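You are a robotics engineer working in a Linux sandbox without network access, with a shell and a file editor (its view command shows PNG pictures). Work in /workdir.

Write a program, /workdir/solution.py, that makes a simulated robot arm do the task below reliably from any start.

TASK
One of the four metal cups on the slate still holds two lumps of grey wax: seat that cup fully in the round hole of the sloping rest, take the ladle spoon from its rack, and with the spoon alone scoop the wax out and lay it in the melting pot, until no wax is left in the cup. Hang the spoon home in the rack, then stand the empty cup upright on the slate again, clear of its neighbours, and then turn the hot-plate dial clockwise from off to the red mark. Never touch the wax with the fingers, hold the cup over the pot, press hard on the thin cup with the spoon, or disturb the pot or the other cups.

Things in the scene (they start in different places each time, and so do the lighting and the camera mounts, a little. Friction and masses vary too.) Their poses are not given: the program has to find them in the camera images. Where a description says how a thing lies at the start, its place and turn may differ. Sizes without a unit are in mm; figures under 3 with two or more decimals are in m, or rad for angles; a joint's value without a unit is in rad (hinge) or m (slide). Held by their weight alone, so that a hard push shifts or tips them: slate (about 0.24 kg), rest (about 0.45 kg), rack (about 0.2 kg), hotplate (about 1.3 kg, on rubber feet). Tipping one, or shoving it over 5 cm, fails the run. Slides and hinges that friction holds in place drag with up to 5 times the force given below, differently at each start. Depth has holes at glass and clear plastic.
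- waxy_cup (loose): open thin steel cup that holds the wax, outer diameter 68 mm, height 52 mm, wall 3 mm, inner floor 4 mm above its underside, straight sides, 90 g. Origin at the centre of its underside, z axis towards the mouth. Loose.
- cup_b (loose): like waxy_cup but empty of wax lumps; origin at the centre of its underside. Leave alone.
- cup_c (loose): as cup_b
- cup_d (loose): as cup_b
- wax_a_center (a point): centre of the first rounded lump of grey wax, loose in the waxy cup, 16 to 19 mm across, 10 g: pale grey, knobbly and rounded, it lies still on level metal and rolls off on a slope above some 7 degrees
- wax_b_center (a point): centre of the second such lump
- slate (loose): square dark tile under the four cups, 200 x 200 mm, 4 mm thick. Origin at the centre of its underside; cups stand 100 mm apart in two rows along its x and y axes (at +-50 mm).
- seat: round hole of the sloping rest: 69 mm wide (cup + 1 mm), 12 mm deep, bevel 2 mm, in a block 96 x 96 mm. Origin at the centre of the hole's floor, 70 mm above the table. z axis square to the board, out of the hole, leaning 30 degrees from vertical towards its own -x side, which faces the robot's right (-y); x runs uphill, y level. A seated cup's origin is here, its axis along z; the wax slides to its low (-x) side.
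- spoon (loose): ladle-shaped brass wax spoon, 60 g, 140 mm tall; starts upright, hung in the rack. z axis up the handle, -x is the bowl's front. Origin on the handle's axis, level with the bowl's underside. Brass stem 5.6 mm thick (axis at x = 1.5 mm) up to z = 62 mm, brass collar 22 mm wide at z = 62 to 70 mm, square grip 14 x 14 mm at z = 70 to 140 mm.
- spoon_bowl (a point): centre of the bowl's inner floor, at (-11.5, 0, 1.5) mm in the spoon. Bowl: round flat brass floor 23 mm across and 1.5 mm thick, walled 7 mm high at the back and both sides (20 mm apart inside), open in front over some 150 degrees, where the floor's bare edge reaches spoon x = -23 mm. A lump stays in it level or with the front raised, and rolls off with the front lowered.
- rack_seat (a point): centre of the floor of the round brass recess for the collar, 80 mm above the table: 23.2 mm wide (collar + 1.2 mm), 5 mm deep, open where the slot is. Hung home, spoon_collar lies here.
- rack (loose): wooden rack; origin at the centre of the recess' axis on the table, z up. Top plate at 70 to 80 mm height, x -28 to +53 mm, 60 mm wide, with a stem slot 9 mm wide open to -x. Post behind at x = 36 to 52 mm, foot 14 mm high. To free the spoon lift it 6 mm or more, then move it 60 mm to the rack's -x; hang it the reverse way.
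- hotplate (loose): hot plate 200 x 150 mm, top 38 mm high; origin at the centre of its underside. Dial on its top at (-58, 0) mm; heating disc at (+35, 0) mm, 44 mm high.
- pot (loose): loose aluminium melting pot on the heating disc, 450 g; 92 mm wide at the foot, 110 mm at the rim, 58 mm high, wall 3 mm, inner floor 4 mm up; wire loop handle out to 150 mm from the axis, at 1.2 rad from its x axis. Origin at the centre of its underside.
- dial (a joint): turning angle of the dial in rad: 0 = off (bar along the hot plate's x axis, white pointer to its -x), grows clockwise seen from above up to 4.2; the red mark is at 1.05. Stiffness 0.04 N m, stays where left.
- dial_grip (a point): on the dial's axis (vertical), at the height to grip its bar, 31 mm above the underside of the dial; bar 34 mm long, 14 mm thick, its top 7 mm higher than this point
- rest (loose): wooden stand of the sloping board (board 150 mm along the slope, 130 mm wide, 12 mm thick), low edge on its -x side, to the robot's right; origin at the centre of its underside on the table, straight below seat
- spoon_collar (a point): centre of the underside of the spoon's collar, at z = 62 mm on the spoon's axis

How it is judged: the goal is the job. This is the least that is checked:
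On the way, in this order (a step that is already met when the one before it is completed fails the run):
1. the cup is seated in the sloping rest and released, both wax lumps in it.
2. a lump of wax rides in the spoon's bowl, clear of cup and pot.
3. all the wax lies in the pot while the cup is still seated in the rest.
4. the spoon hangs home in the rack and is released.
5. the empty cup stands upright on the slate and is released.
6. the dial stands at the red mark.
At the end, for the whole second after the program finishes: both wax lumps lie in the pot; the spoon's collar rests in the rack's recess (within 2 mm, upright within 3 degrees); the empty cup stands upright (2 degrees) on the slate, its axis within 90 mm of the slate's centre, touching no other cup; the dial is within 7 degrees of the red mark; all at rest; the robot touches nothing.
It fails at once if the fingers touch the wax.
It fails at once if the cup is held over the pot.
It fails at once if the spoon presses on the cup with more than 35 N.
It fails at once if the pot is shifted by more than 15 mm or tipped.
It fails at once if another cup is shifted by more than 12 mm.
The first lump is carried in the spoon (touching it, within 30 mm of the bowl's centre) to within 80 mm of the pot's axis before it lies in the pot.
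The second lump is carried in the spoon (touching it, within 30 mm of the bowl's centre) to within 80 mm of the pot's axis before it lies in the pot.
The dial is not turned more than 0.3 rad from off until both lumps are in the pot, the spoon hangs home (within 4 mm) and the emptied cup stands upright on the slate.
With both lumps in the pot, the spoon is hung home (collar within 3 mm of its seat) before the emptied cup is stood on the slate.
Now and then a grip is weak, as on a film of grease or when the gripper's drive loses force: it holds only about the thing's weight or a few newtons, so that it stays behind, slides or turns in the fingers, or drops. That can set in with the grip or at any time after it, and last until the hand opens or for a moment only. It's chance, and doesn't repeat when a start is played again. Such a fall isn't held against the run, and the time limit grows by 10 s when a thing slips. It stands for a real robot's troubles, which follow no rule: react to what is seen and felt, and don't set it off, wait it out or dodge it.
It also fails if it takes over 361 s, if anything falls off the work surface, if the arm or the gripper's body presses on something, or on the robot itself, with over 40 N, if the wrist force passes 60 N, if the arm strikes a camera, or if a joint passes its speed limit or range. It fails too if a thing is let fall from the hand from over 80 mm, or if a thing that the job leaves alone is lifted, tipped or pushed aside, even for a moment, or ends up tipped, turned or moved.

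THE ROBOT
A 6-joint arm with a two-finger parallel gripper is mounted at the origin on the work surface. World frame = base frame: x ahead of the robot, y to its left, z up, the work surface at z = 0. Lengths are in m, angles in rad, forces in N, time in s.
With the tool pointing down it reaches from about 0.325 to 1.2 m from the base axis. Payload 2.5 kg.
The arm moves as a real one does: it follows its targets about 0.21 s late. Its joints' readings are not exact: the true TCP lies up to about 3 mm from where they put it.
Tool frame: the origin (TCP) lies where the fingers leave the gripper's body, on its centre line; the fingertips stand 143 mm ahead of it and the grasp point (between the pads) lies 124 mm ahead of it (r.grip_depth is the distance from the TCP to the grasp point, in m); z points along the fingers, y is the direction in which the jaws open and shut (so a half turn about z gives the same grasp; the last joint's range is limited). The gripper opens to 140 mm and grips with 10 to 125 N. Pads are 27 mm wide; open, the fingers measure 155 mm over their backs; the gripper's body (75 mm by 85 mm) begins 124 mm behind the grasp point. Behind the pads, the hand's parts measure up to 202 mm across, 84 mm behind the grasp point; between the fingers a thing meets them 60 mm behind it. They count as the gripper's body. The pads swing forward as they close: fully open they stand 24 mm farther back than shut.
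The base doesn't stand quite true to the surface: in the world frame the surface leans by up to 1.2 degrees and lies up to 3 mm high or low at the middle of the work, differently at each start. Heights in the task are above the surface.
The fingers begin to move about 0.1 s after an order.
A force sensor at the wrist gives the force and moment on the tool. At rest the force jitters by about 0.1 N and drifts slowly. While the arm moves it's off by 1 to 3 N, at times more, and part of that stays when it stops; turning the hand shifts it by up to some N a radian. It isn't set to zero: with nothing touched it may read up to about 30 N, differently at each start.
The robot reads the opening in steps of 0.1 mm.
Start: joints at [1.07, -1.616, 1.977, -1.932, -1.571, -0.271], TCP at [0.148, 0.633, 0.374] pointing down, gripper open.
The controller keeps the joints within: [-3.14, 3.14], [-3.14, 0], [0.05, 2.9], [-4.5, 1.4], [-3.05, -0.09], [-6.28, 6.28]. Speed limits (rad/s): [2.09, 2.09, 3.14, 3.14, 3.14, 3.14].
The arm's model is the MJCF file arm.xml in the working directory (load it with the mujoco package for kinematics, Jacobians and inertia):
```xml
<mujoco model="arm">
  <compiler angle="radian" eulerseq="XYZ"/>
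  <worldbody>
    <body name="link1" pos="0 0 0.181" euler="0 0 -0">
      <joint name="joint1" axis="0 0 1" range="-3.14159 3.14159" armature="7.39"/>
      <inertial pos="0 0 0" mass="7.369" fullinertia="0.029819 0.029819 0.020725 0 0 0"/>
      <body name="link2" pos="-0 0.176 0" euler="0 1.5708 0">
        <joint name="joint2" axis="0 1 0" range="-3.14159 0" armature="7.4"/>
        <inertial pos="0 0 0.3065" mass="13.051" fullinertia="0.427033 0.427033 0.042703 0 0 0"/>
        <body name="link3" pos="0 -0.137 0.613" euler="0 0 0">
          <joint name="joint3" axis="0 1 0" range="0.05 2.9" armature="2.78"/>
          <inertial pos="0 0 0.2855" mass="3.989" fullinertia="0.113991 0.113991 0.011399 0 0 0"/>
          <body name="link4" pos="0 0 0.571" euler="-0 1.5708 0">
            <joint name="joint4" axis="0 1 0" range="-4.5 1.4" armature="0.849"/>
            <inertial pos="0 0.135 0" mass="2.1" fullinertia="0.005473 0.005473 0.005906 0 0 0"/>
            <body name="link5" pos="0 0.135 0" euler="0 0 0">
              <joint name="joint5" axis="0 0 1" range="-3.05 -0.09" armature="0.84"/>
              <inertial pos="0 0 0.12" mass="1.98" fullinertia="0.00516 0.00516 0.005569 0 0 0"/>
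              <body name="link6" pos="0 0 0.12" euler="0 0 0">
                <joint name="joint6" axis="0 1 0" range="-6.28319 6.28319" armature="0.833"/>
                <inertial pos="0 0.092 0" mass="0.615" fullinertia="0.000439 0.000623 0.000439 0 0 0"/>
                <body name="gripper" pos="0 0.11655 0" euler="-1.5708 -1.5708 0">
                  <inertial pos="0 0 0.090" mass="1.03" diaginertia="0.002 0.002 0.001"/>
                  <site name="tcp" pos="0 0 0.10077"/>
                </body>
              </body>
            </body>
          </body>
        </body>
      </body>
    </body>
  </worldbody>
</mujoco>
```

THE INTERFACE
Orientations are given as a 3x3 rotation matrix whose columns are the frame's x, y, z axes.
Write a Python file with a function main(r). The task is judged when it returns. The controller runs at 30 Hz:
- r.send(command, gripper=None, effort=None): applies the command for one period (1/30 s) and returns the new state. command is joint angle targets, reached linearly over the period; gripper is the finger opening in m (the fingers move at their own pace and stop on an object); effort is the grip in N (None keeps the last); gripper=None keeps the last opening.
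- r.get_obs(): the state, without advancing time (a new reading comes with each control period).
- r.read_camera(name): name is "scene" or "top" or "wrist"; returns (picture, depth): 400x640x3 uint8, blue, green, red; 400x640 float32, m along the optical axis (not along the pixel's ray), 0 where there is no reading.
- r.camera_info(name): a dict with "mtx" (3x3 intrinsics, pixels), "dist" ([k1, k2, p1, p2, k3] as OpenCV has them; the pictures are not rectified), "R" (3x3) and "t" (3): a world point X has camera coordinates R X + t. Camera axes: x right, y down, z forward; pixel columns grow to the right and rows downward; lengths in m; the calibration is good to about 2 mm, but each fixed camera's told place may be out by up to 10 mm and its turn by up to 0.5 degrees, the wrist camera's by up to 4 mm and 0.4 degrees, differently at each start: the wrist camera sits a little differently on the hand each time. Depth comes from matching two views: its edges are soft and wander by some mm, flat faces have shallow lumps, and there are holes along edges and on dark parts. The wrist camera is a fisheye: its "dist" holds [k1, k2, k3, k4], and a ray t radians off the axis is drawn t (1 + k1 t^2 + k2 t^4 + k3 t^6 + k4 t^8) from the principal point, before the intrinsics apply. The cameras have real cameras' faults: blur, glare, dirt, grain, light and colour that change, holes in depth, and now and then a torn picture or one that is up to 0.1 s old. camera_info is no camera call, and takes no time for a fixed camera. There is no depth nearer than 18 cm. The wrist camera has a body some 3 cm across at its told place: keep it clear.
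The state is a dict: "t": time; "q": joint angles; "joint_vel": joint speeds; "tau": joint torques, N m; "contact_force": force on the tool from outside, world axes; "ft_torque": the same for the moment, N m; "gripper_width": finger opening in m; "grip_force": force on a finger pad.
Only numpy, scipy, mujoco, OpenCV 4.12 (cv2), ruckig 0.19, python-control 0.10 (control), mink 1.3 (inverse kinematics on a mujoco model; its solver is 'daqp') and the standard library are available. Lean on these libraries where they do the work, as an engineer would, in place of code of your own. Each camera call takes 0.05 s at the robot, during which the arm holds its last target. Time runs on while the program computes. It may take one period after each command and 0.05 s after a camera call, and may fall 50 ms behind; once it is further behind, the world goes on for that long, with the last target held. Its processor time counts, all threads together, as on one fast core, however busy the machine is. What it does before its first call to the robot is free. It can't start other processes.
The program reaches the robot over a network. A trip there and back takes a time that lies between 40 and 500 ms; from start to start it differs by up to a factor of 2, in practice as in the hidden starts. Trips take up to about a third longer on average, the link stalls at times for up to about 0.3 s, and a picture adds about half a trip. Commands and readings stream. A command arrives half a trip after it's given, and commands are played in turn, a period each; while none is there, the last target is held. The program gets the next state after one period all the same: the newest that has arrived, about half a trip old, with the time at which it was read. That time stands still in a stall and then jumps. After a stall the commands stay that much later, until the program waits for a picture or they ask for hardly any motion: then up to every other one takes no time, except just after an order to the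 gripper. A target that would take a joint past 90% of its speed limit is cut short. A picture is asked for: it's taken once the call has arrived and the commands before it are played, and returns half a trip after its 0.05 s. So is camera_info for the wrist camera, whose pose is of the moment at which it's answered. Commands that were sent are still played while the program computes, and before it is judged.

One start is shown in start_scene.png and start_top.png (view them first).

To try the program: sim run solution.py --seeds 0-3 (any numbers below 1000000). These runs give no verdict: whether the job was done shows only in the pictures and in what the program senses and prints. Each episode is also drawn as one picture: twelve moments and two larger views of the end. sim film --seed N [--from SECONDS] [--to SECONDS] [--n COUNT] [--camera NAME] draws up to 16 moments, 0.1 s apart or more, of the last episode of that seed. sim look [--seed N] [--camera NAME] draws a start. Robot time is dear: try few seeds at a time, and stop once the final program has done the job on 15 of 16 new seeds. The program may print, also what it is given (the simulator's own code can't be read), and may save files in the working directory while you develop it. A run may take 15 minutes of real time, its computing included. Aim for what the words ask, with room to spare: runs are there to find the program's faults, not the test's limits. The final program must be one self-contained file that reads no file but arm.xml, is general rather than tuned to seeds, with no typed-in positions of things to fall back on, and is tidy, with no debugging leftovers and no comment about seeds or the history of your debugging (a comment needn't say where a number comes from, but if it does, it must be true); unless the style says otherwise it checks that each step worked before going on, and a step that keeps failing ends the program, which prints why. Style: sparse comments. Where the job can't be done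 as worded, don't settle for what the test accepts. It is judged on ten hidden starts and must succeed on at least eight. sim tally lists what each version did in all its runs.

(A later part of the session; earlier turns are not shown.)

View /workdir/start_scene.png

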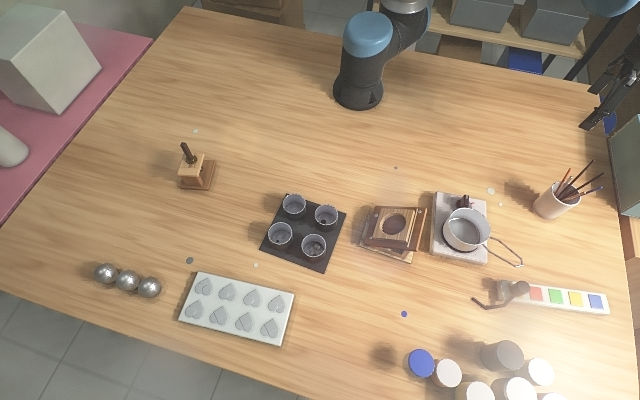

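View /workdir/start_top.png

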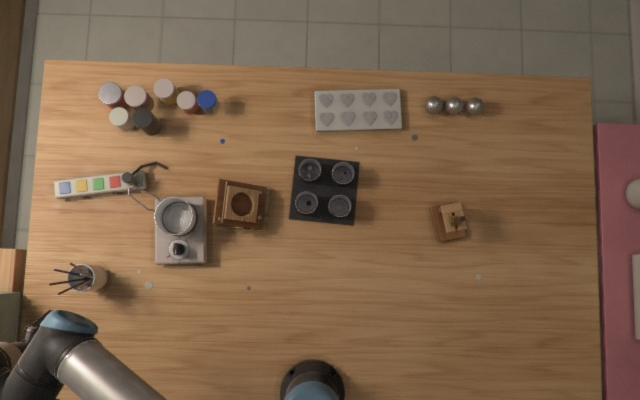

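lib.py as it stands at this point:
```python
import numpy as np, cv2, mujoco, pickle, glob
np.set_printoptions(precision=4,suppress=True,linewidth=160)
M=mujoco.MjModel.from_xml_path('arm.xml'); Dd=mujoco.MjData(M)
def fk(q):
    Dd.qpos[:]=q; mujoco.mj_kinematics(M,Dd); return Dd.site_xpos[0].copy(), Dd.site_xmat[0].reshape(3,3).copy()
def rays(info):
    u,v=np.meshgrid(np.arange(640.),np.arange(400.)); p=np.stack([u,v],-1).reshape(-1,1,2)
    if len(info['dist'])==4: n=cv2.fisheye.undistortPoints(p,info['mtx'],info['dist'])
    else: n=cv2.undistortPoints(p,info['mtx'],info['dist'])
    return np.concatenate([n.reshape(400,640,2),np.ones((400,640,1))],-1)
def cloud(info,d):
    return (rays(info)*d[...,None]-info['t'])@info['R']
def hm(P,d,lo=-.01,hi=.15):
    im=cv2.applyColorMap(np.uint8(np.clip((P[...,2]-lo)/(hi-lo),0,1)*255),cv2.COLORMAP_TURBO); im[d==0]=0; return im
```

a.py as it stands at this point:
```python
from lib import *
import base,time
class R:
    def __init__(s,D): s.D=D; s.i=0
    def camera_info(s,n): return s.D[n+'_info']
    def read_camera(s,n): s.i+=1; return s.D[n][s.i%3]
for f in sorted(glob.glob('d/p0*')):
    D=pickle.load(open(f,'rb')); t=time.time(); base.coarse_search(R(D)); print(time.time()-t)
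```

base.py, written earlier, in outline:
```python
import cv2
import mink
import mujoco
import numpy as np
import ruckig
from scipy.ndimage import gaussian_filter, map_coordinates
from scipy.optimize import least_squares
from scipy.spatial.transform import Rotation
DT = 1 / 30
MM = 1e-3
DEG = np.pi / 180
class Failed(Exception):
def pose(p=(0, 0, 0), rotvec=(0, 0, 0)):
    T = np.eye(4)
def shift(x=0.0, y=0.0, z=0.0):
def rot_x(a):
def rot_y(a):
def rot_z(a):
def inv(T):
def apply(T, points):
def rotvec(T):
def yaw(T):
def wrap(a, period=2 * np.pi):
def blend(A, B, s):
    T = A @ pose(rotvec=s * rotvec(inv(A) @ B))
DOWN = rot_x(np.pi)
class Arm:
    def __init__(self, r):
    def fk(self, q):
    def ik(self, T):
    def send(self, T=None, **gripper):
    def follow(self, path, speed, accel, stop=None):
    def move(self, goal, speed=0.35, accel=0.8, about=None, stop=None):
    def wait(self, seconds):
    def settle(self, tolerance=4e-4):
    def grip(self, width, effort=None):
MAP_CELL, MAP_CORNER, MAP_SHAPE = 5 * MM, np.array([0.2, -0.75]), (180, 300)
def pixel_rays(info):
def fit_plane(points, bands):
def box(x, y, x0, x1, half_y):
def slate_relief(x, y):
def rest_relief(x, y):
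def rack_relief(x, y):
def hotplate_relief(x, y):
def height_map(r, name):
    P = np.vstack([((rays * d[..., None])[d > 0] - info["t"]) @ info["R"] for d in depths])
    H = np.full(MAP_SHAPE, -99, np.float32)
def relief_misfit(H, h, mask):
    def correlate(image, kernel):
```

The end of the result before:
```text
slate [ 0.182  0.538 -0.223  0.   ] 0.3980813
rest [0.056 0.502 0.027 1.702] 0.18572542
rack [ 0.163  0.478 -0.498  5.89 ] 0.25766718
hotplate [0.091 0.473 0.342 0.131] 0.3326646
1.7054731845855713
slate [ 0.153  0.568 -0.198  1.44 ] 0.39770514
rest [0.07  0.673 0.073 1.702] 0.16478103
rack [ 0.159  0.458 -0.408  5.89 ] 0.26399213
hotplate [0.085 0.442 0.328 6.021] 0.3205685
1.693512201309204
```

```bash
cd /workdir; cat base.py probe1_main.py > probe1.py; sim run probe1.py --seeds 0-1; ls d
```

```text
seed 0: ran (32.68 s, 2.02 s of it while the program computed)
  peaks (forces smoothed over 0.04 s; joint_speed as a share of its limit): {'wrist_N': 1.38, 'joint_speed': 0.57}
  printed:
    slate [ 0.156  0.568 -0.198  1.44 ] 0.3964851
    rest [0.071 0.673 0.073 1.702] 0.17377208
    rack [ 0.165  0.458 -0.412  6.021] 0.26407433
    hotplate [0.089 0.442 0.328 6.021] 0.3272329
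    hot 6.3 [-1.87127898e-06  1.37583328e-05  9.83739580e-06  3.84542001e-06
     -1.34985482e-07 -1.67768278e-05]
    hot 8.2583 [2.50561970e-05 1.57268838e-05 2.18916864e-05 1.68268709e-06
     1.21835010e-05 1.62969470e-05]
    rest 11.3417 [-8.09278632e-06 -1.13810535e-06 -9.27144752e-06  9.70629681e-07
     -1.15988030e-05  3.76310885e-05]
    rest 13.6833 [ 2.19857751e-06 -2.71237231e-06 -1.26821981e-05 -7.49352654e-06
     -1.43638992e-05 -4.49651333e-06]
    slate 16.15 [ 9.17693340e-06 -5.90021597e-06  7.80536957e-06 -1.80029924e-05
     -1.41422258e-05  1.65949763e-05]
    slate 19.25 [-1.63171873e-05 -1.12383301e-05  2.25315222e-05  5.27506985e-06
     -6.73115206e-06 -8.31278799e-06]
    slate 22.3833 [ 8.23100653e-06 -1.55283252e-05  1.18653688e-05 -5.25741297e-06
     -2.77511635e-06  8.35428126e-06]
    rack 25.275 [ 1.53221345e-05  5.76128646e-06  1.37381090e-05 -1.16980415e-05
     -8.61605458e-06 -2.70452521e-05]
    rack 26.6667 [ 1.57424542e-05 -1.56303509e-05 -6.34062068e-07  1.87551998e-05
      1.59845999e-05 -1.91722498e-06]
    rack 29.95 [ 1.27673344e-05 -2.77286229e-06  3.90563314e-06 -8.80637146e-06
      3.32790806e-05 -1.19022335e-05]
    rack 31.2 [-2.28483302e-07  8.45644502e-06  5.94432008e-06  1.12253401e-05
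      2.47263564e-05 -1.63167499e-06]
seed 1: ran (28.92 s, 2.05 s of it while the program computed)
  peaks (forces smoothed over 0.04 s; joint_speed as a share of its limit): {'wrist_N': 1.4, 'joint_speed': 0.57}
  printed:
    slate [ 0.176  0.538 -0.223  0.131] 0.39628917
    rest [0.051 0.502 0.027 1.702] 0.18211605
    rack [ 0.173  0.478 -0.498  5.89 ] 0.2718702
    hotplate [0.094 0.473 0.342 0.131] 0.33895147
    hot 5.7667 [ 1.80144335e-05 -9.33802269e-06 -2.30568737e-05 -2.82763088e-06
      2.83647866e-06 -1.37171390e-05]
    hot 7.525 [-6.93732462e-06 -3.34442345e-05 -8.58511475e-06  2.18780058e-05
     -3.48255803e-06  3.15811170e-06]
    rest 10.2083 [-3.11422519e-06 -3.83052040e-05  1.31284867e-07 -2.68576794e-06
      4.56634062e-06 -2.03871080e-05]
    rest 12.25 [ 1.78890492e-05 -2.32922557e-06 -5.17472122e-06 -1.93248842e-05
     -5.59094464e-06 -3.09034427e-06]
    slate 14.35 [ 1.21679144e-05 -1.64186559e-06 -1.92729883e-05  9.46813612e-06
      2.04937199e-05  8.54010906e-06]
    slate 17.2333 [-3.07068442e-06  2.37532288e-05  1.60875773e-05 -1.15225255e-05
      2.74808202e-06 -3.11222627e-06]
    slate 20.0417 [-1.51760792e-06 -2.43017834e-05 -2.67950340e-05 -5.75796266e-06
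      1.91651593e-05 -1.64028502e-06]
    rack 22.5833 [-7.13279791e-06 -3.65977263e-06  1.64467054e-05 -1.59079723e-05
     -1.93348589e-06 -1.49786578e-05]
    rack 23.725 [ 1.19172203e-06  7.52744991e-06 -4.85552328e-06 -8.51256560e-06
      1.04557401e-05 -1.78958855e-05]
    rack 26.5333 [-5.88333722e-07  6.49778934e-06  3.82838211e-06  1.54474800e-05
     -4.05800162e-06  8.02537549e-06]
    rack 27.4917 [-2.40725579e-06 -1.77378739e-05  1.74519448e-07 -2.38776448e-05
     -7.88105197e-06 -4.64006523e-06]
seed 0 drawn, picture: /workdir/pics/film_4_0.png
seed 1 drawn, picture: /workdir/pics/film_4_1.png
2 run
p0_0_1207.pkl
p0_1_1208.pkl
p1_2472.pkl
p1_2473.pkl
```

```bash
cd /workdir; cat > a.py <<'E'
from lib import *
for k,f in enumerate(sorted(glob.glob('d/p1*'))):
    D=pickle.load(open(f,'rb')); S=D['shots']
    ims=[s['im'] for s in S]+[S[0]['im']*0]
    cv2.imwrite(f'v{k}.png',np.vstack([np.hstack(ims[i:i+3]) for i in range(0,12,3)]))
    ims=[hm(cloud(s['info'],s['d']),s['d']) for s in S]+[S[0]['im']*0]
    cv2.imwrite(f'w{k}.png',np.vstack([np.hstack(ims[i:i+3]) for i in range(0,12,3)]))
    for s in S:
        p,R=fk(s['q']); I=s['info']; print(R.T@(-I['R'].T@I['t']-p))
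E
python a.py
```

View /workdir/v0.png

View /workdir/v1.png

View /workdir/w0.png

```text
[ 0.0718  0.0091 -0.0805]
[ 0.0718  0.0091 -0.0805]
[ 0.0718  0.0091 -0.0805]
[ 0.0718  0.0091 -0.0805]
[ 0.0718  0.0091 -0.0805]
[ 0.0718  0.0091 -0.0805]
[ 0.0718  0.0091 -0.0805]
[ 0.0718  0.0091 -0.0805]
[ 0.0718  0.0091 -0.0805]
[ 0.0718  0.0091 -0.0805]
[ 0.0718  0.0091 -0.0805]
[ 0.0718  0.0091 -0.0805]
[ 0.0718  0.0091 -0.0805]
[ 0.0718  0.0091 -0.0805]
[ 0.0718  0.0091 -0.0805]
[ 0.0718  0.0091 -0.0805]
[ 0.0718  0.0091 -0.0805]
[ 0.0718  0.0091 -0.0805]
[ 0.0718  0.0091 -0.0805]
[ 0.0718  0.0091 -0.0805]
[ 0.0718  0.0091 -0.0805]
[ 0.0718  0.0091 -0.0805]
```

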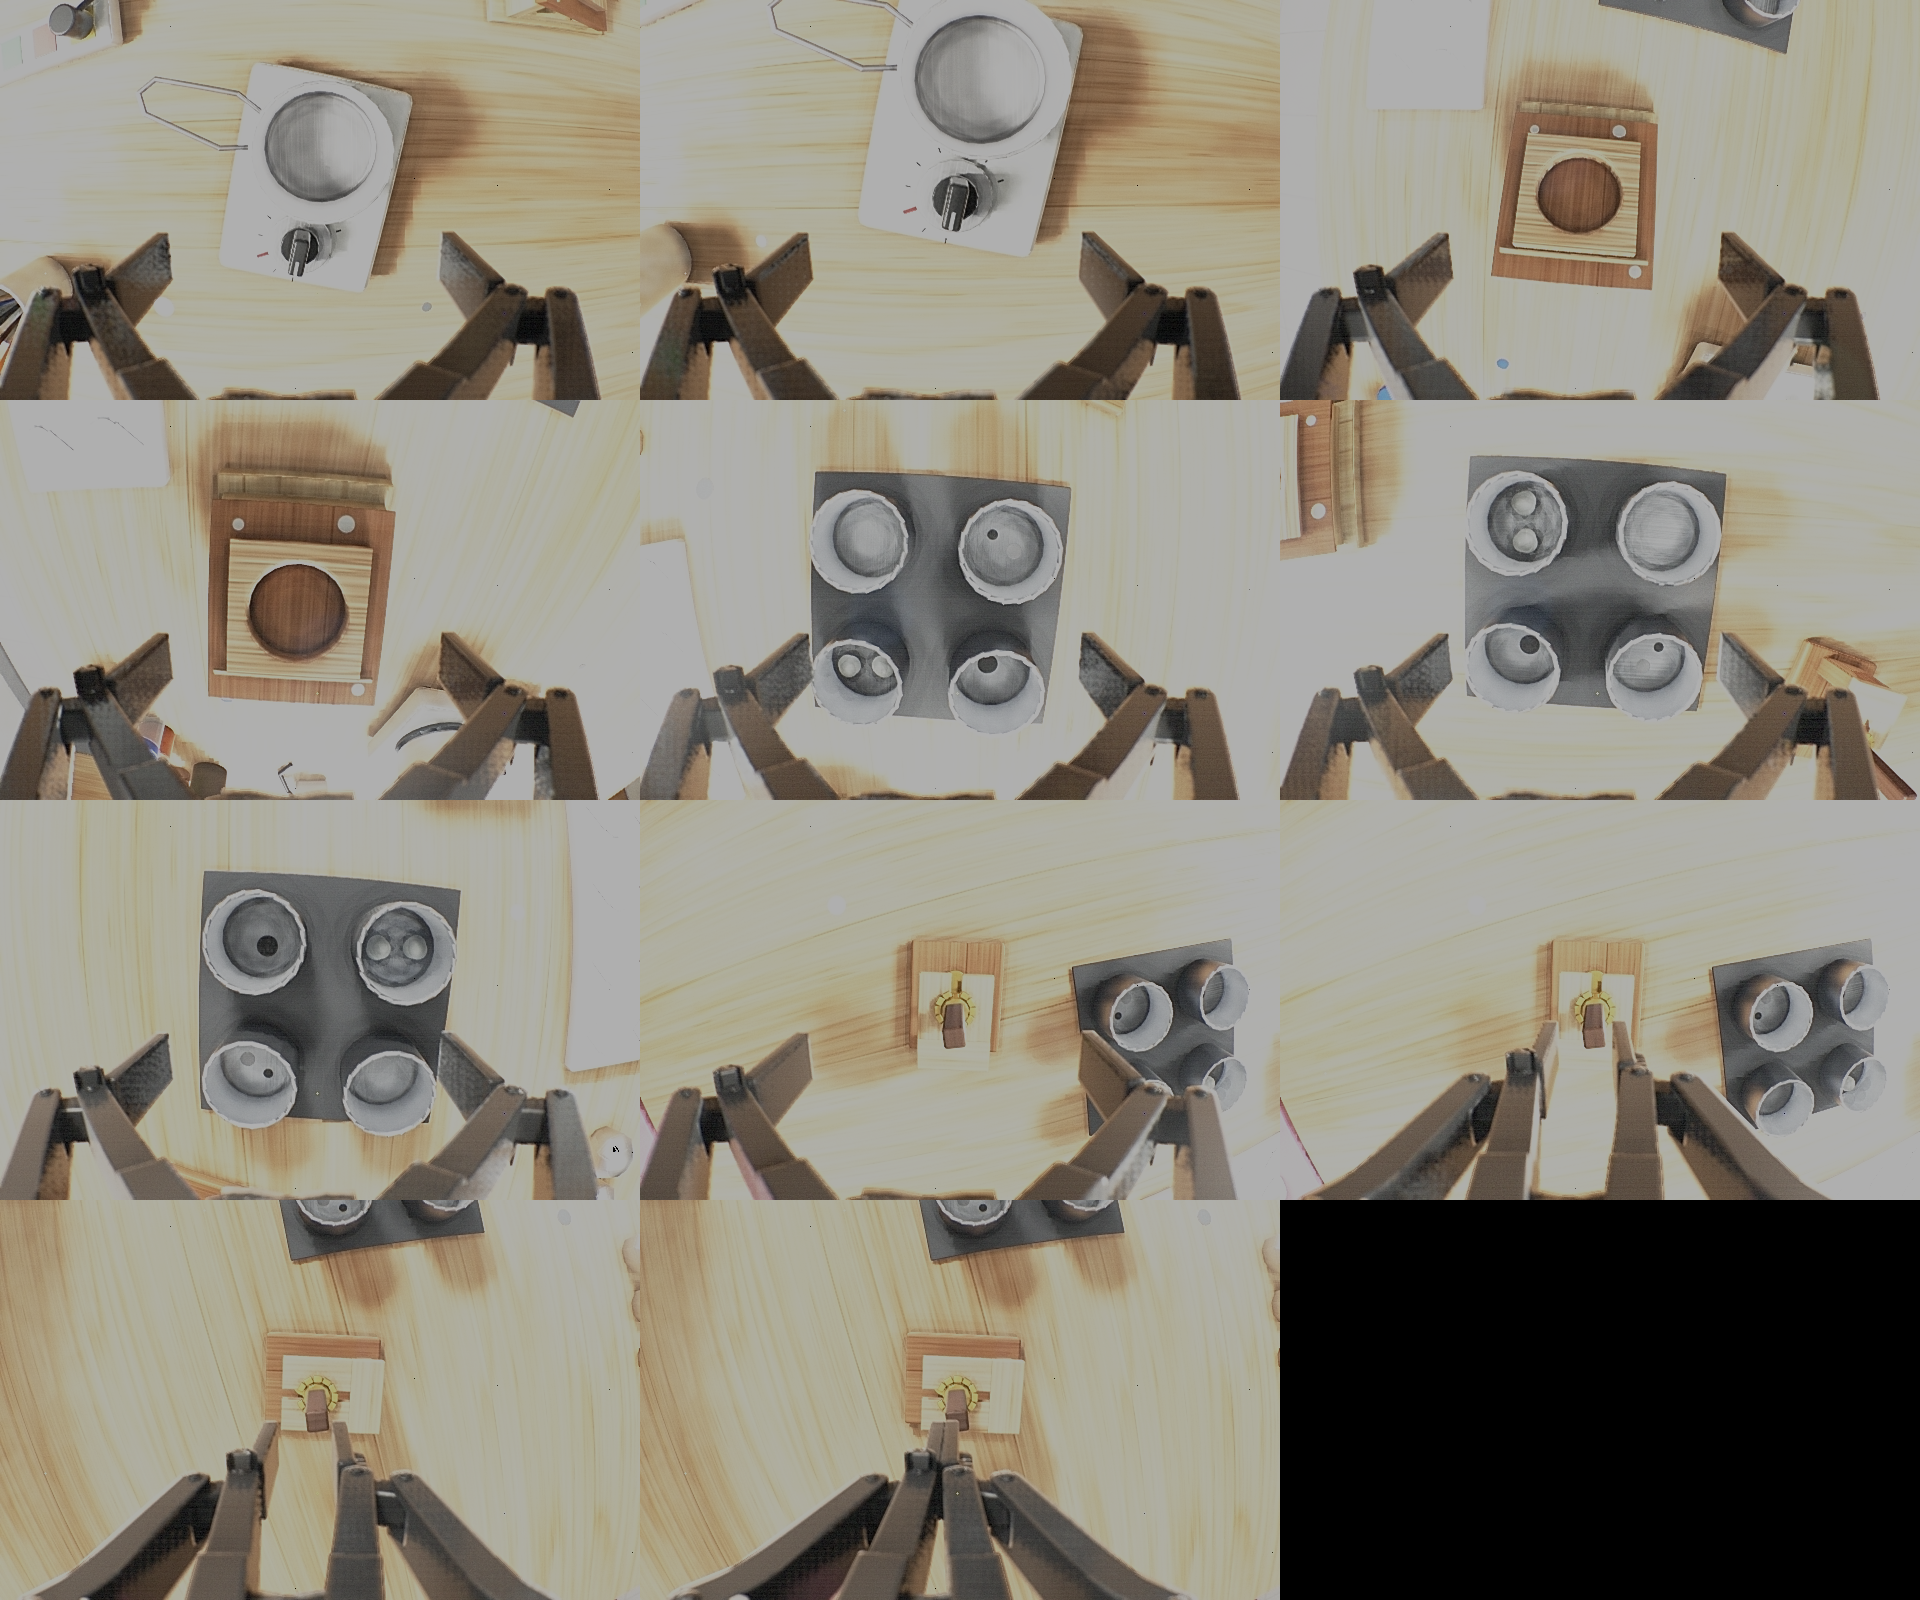

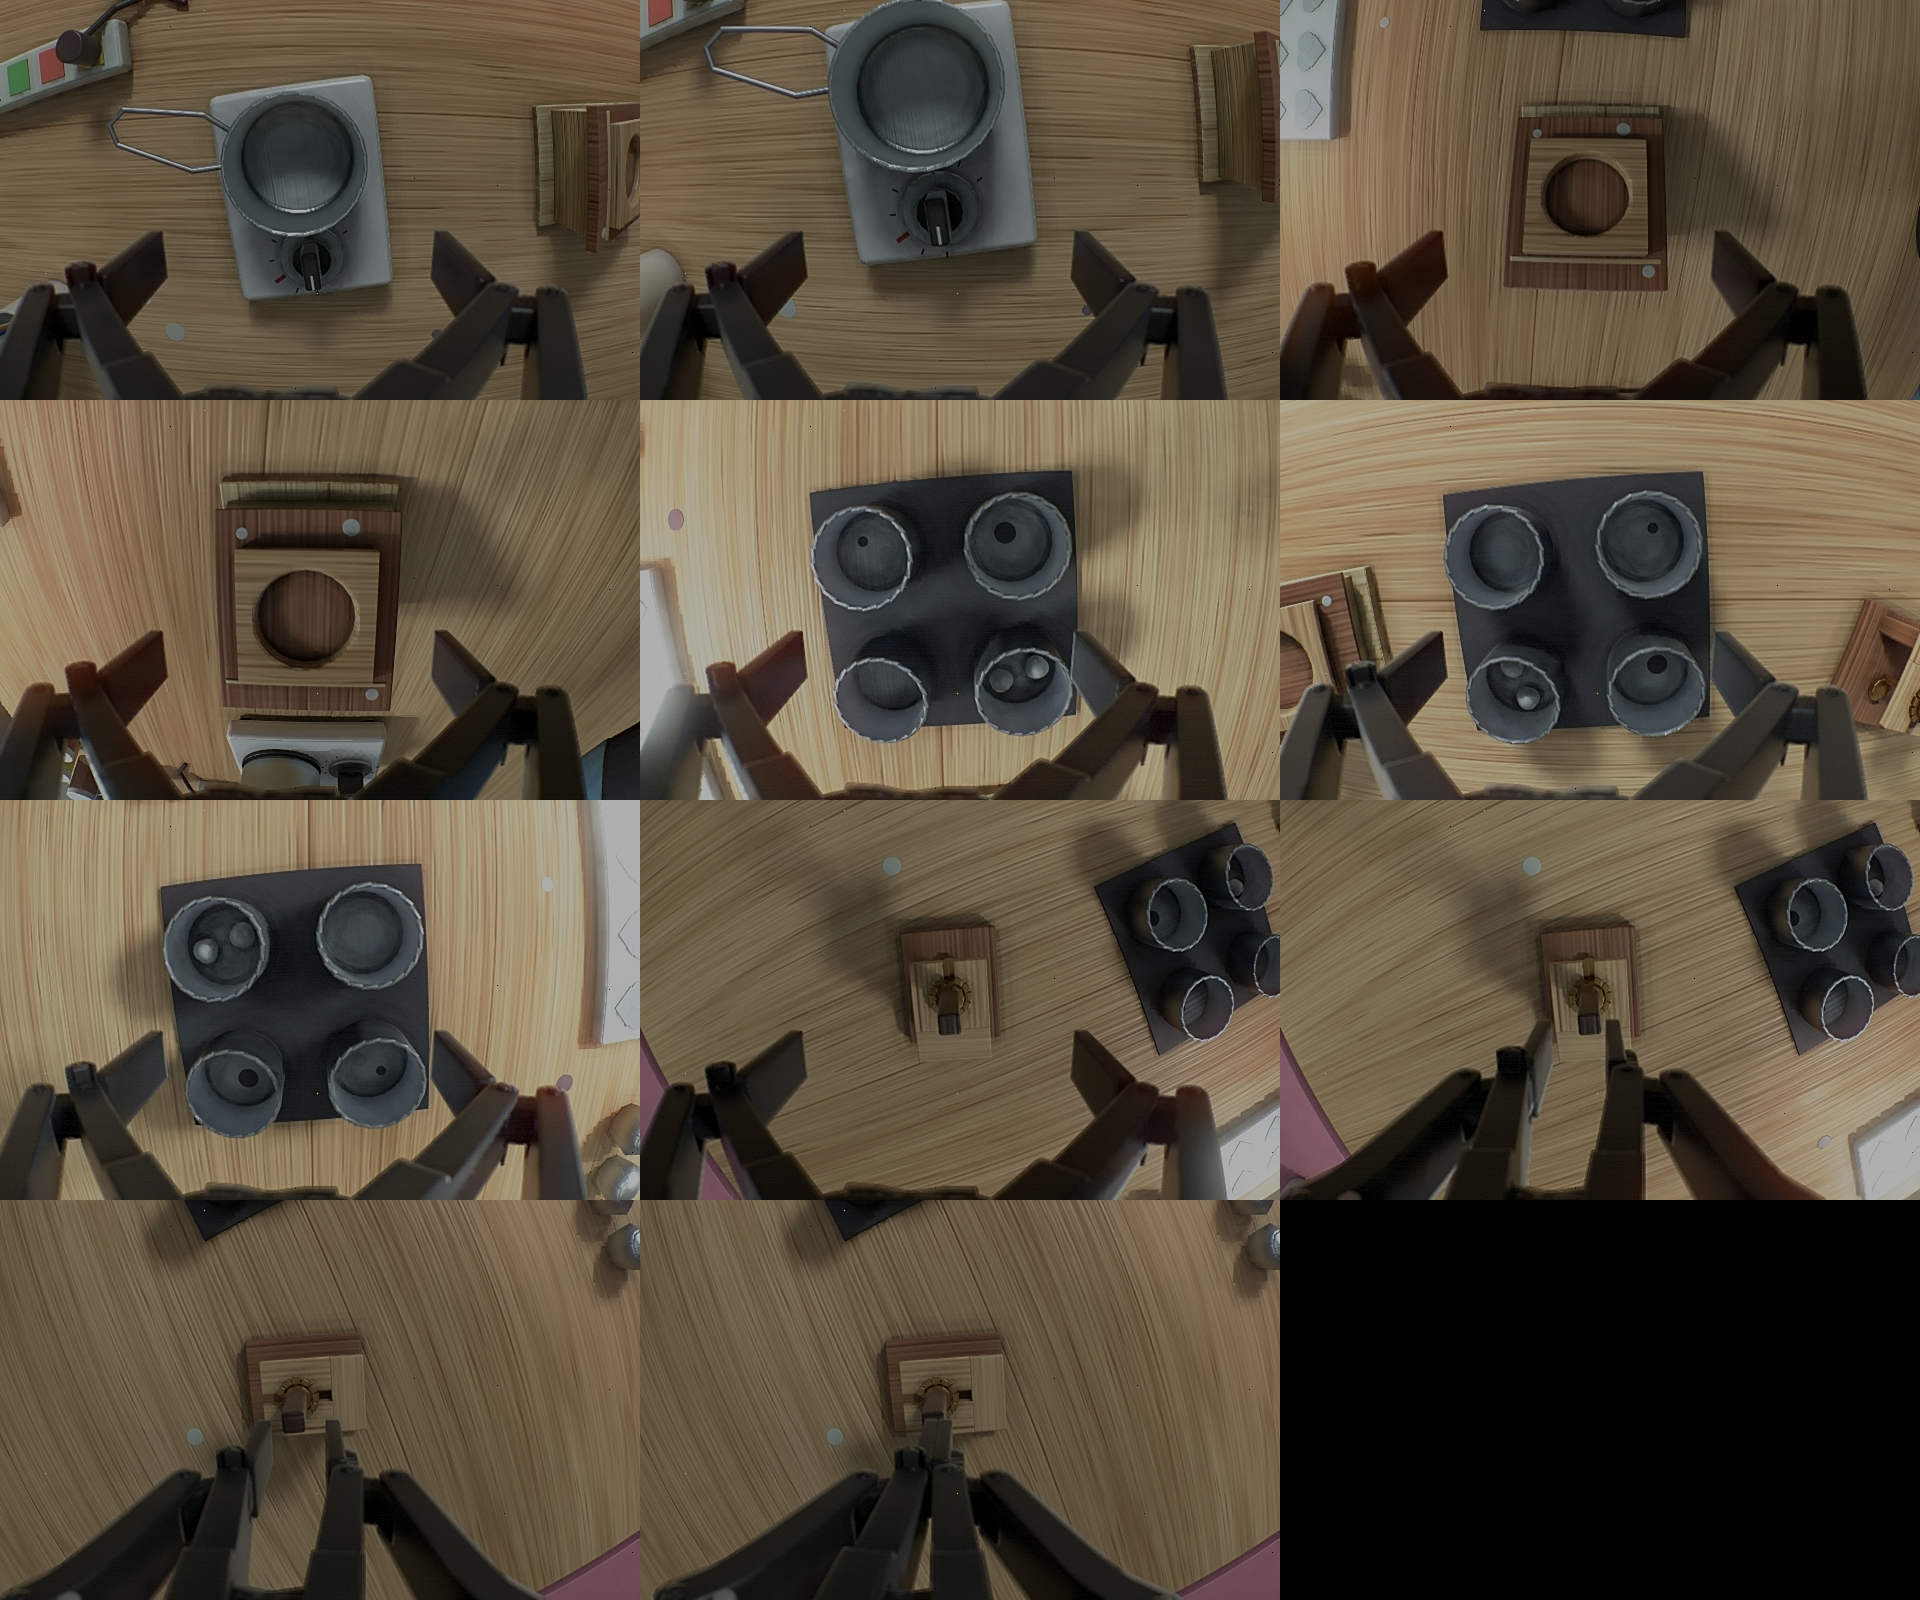

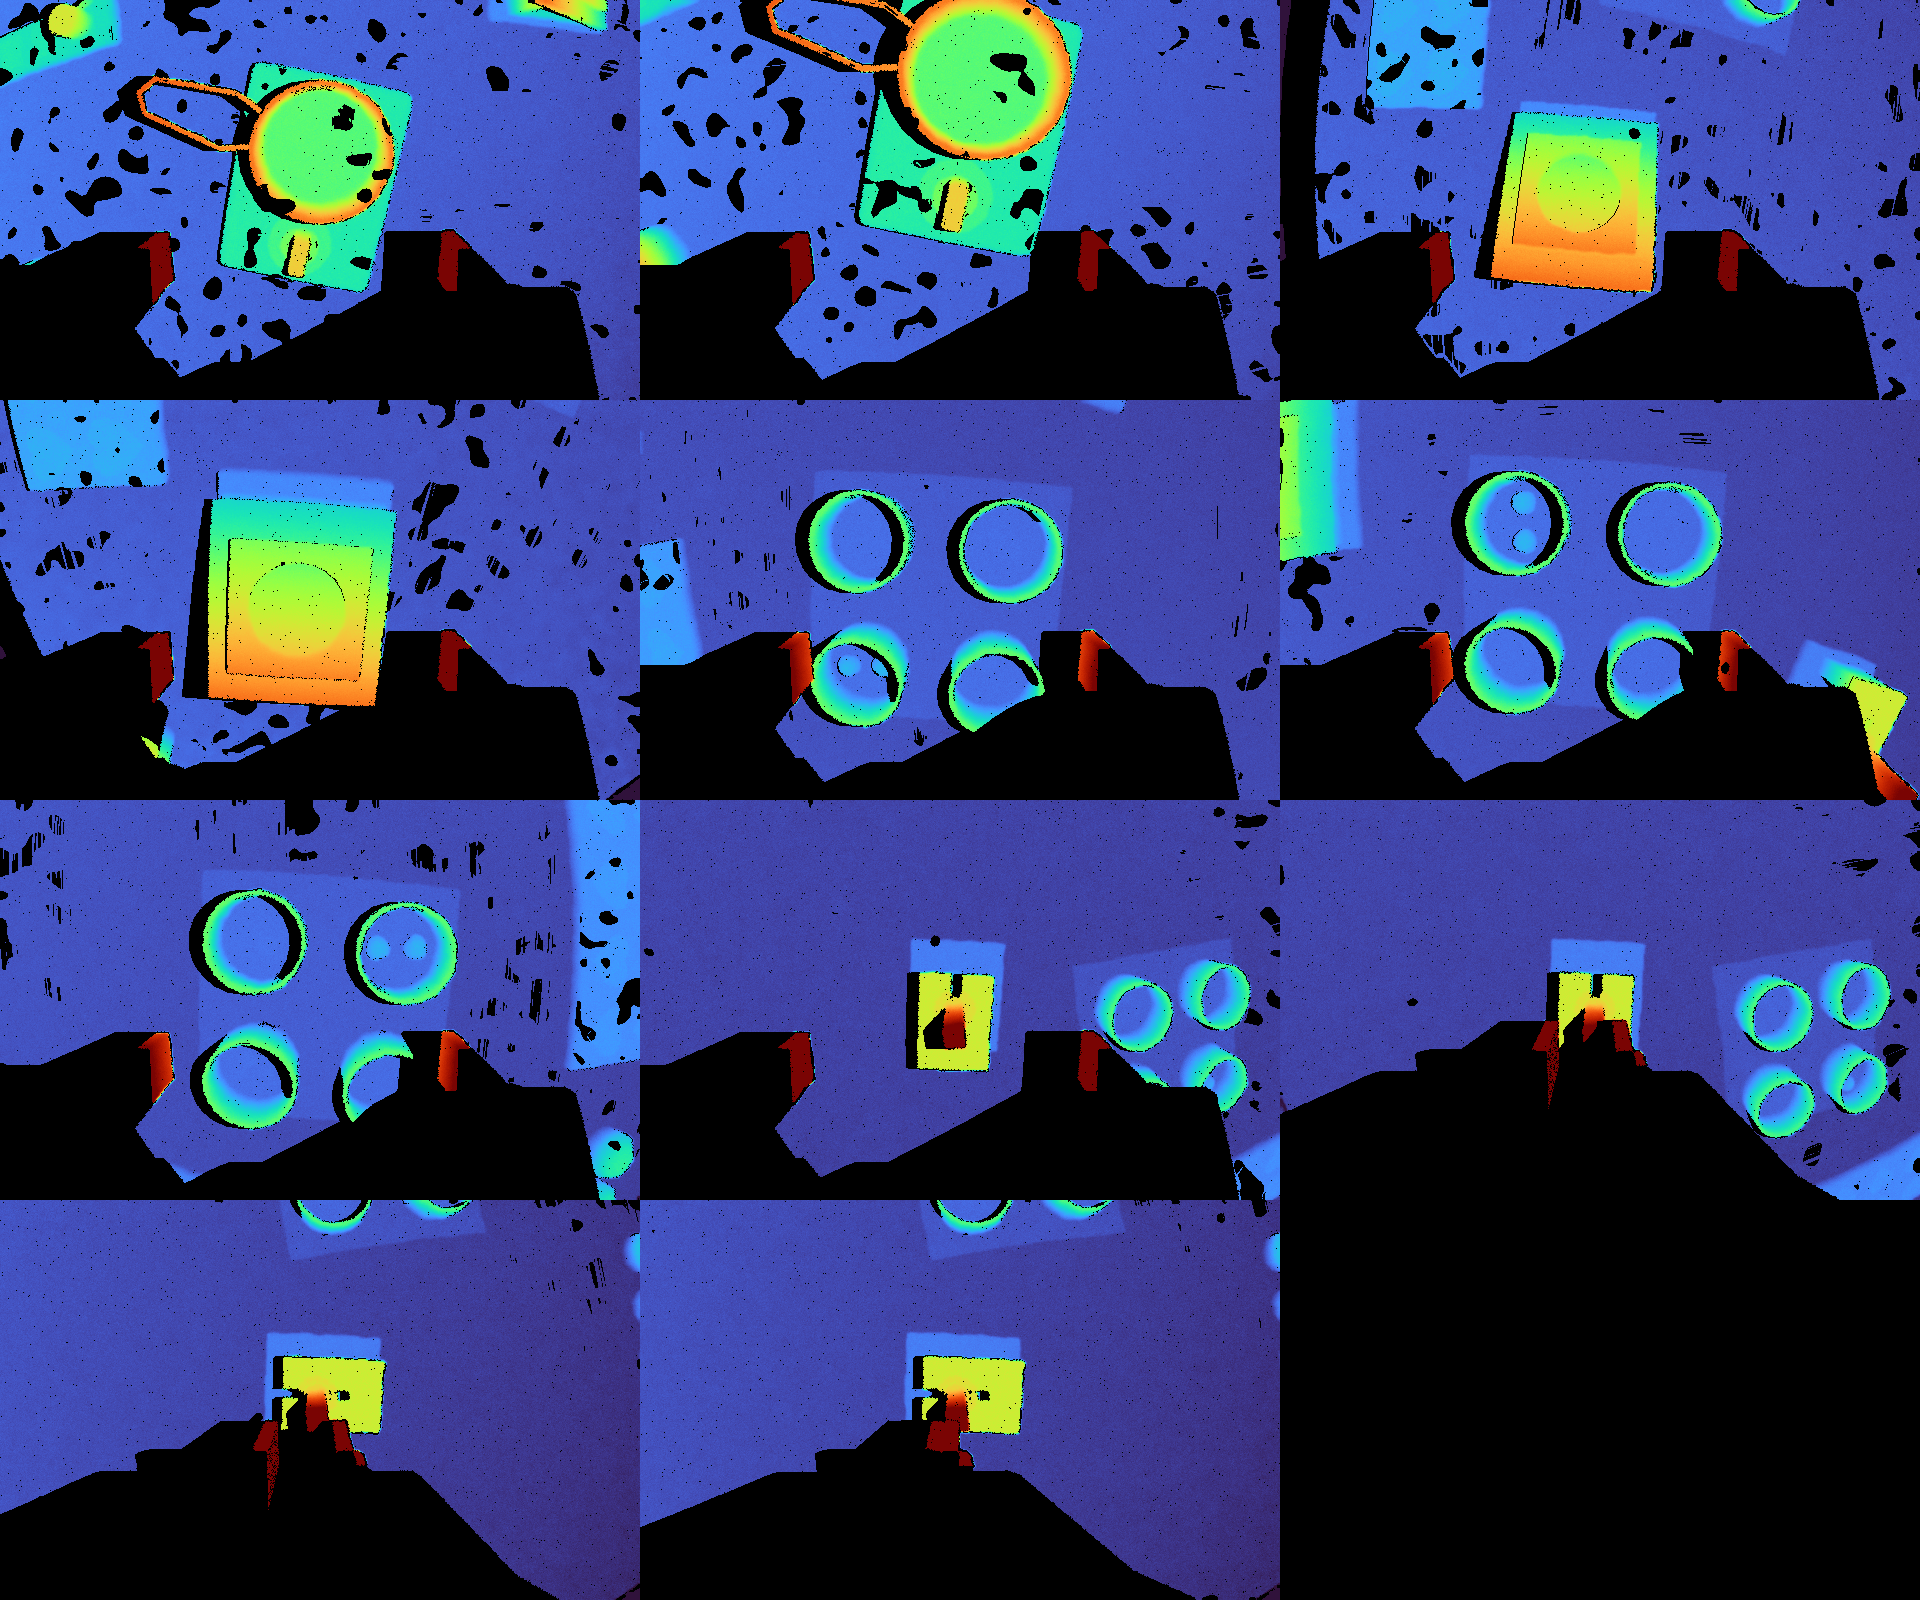

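```bash
cd /workdir; python -c "import matplotlib; print(matplotlib.__version__)"; cat > a.py <<'E'
from lib import *
from base import *
def sbox(P,c,h):
    d=abs(P-c)-h; return np.linalg.norm(np.maximum(d,0),axis=1)+np.minimum(d.max(1),0)
def sring(P,r0,r1,z0,z1):
    return sbox(np.c_[np.hypot(P[:,0],P[:,1]),P[:,2]],[(r0+r1)/2,(z0+z1)/2],[(r1-r0)/2,(z1-z0)/2])
def cup(P): return np.minimum(sring(P,31,34,0,52),sring(P,-34,34,0,4))
def scat(a,b,lim,sc=8):
    im=np.zeros((int((lim[3]-lim[2])*sc),int((lim[1]-lim[0])*sc),3),np.uint8)
    for g in range(-200,200,10):
        cv2.line(im,(int((g-lim[0])*sc),0),(int((g-lim[0])*sc),9999),(60,60,0)); cv2.line(im,(0,int((lim[3]-g)*sc)),(9999,int((lim[3]-g)*sc)),(60,60,0))
    u=((a-lim[0])*sc).astype(int); v=((lim[3]-b)*sc).astype(int); m=(u>=0)&(v>=0)&(u<im.shape[1])&(v<im.shape[0]); im[v[m],u[m]]=255
    return im
if __name__=='__main__':
  ims=[]
  for k,f in enumerate(sorted(glob.glob('d/p1*'))):
    D=pickle.load(open(f,'rb')); S=D['shots']; row=[]
    for s in S:
        P=cloud(s['info'],s['d'])[s['d']>0]; p,R=fk(s['q'])
        P=P[np.linalg.norm(P[:,:2]-p[:2],axis=1)<.3]
        k=fit_plane(P[P[:,2]<.025][::5],(.02,.008,.003,.002,.002)); h=P[:,2]-P[:,:2]@k[:2]-k[2]
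        print(s['tag'],k,h[abs(h)<.003].std())
        if s['tag']=='slate':
            x,y,a=D['found']['slate']; L=shift(x,y,k@[x,y,1]+.004)@pose(rotvec=(k[1],-k[0],0))@rot_z(a)
            for cx,cy in ((1,1),(1,-1),(-1,1),(-1,-1)):
                T=L@shift(cx*.05,cy*.05); Q=apply(inv(T),P)*1e3; Q=Q[(np.hypot(Q[:,0],Q[:,1])<52)&(Q[:,2]>12)&(Q[:,2]<60)]
                x0=np.zeros(2)
                for fs in (5,1): x0=least_squares(lambda v:cup(Q-[*v,0]),x0,loss='cauchy',f_scale=fs).x
                T=T@shift(*x0*1e-3); Q=apply(inv(T),P)*1e3; rr=np.hypot(Q[:,0],Q[:,1])
                print('    ',T[:3,3]*1e3,np.median(Q[rr<20,2]),np.percentile(Q[(rr<36)&(rr>29),2],90))
                if cx==cy: row.append(scat(rr,Q[:,2],(0,45,-5,60),7))
    ims.append(np.hstack(row))
  cv2.imwrite('v.png',np.vstack(ims))
E
cp a.py u.py; python a.py
```

View /workdir/v.png

```text
3.11.2
hot [0.0034 0.0133 0.0027] 0.0008538683887508218
hot [0.0036 0.0137 0.0026] 0.0007913445850268645
rest [0.0081 0.0075 0.0001] 0.000878279798433105
rest [0.0074 0.0071 0.0004] 0.0007468907840711443
slate [0.0053 0.0061 0.0012] 0.0008510432096986254
     [ 530.8765 -144.3348    7.1136] 4.064771719702186 50.68923161445017
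     [ 630.7117 -152.1915    7.5994] 6.82715315000959 51.08093028424748
     [ 525.6241 -242.346     6.486 ] 4.053531576321928 51.38529316703984
     [ 625.2674 -249.1309    6.9773] 3.981633805083822 51.37828639124886
slate [-0.0017  0.0102  0.0059] 0.0008524596134249455
     [ 531.0694 -144.7805    7.5538] 4.0033955232255725 51.81918277421769
     [ 630.4816 -154.8794    7.2798] 4.776605691550744 51.45878255583181
     [ 523.8535 -244.7311    6.5432] 4.090409191332488 50.76298975361379
     [ 623.4922 -251.5162    6.3028] 4.021659810322371 51.336478447321504
slate [-0.0057  0.0025  0.0068] 0.0008711392435334534
     [ 533.8042 -146.559     7.3704] 4.003128669359054 51.61282802375541
     [ 630.6117 -153.3734    6.8002] 4.706740176184608 51.877836037818135
     [ 526.0837 -243.2878    7.1688] 3.936361224938436 50.66645511985973
     [ 626.405  -253.5089    6.5699] 3.950775948030568 50.524564126506704
rack [-0.0028 -0.0008  0.0016] 0.0008785214773708938
rack [-0.0021 -0.0006  0.0015] 0.0009123474537369559
rack [-0.0084  0.0053  0.0067] 0.0008729701507280634
rack [-0.0085  0.0052  0.0067] 0.0008709414831819621
hot [-0.013  -0.0029  0.0102] 0.0008479224344288391
hot [-0.0131 -0.0029  0.0101] 0.0007897190999688879
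rest [-0.0131 -0.0055  0.0094] 0.0008591529393650548
rest [-0.0137 -0.0051  0.009 ] 0.0007303429348015617
slate [-0.0153 -0.006   0.0094] 0.000830172642097196
     [ 582.5132 -167.8526    5.4917] 3.961100497762363 50.63930031449724
     [ 590.5014 -264.4634    5.9524] 4.064269357800835 51.65470692576382
     [ 481.437  -175.1078    7.0851] 5.368887875277617 50.79584196369448
     [ 491.3293 -272.3363    7.5204] 4.036089931433931 51.4480757514433
slate [-0.0217 -0.0058  0.0132] 0.0009431069769059025
     [ 578.7801 -166.4226    5.5519] 3.819163982235146 50.84837348047278
     [ 586.5714 -262.6982    5.9418] 3.9273115581515765 51.18618413116856
     [ 481.9941 -171.9855    7.6856] 7.917502437451729 50.10908687607906
     [ 489.5274 -272.5115    8.1058] 3.539415644438066 50.346032810596434
slate [-0.0185 -0.0096  0.0102] 0.0008381756097726835
     [ 577.2854 -167.5027    5.1349] 4.002091106062748 51.27402405455373
     [ 585.5477 -267.4068    5.9383] 4.018722923413081 50.94309551341155
     [ 480.1768 -175.7082    7.0104] 4.6850281897887465 51.35211517905948
     [ 485.66   -274.7102    7.8566] 4.042222762564478 50.88359472433365
rack [-0.0182 -0.0094  0.0084] 0.0008690886483084998
rack [-0.0185 -0.0094  0.0085] 0.0008670762804634442
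rack [-0.0212 -0.0083  0.0103] 0.0008431255881642091
rack [-0.0213 -0.0083  0.0103] 0.0008441607345506042
```

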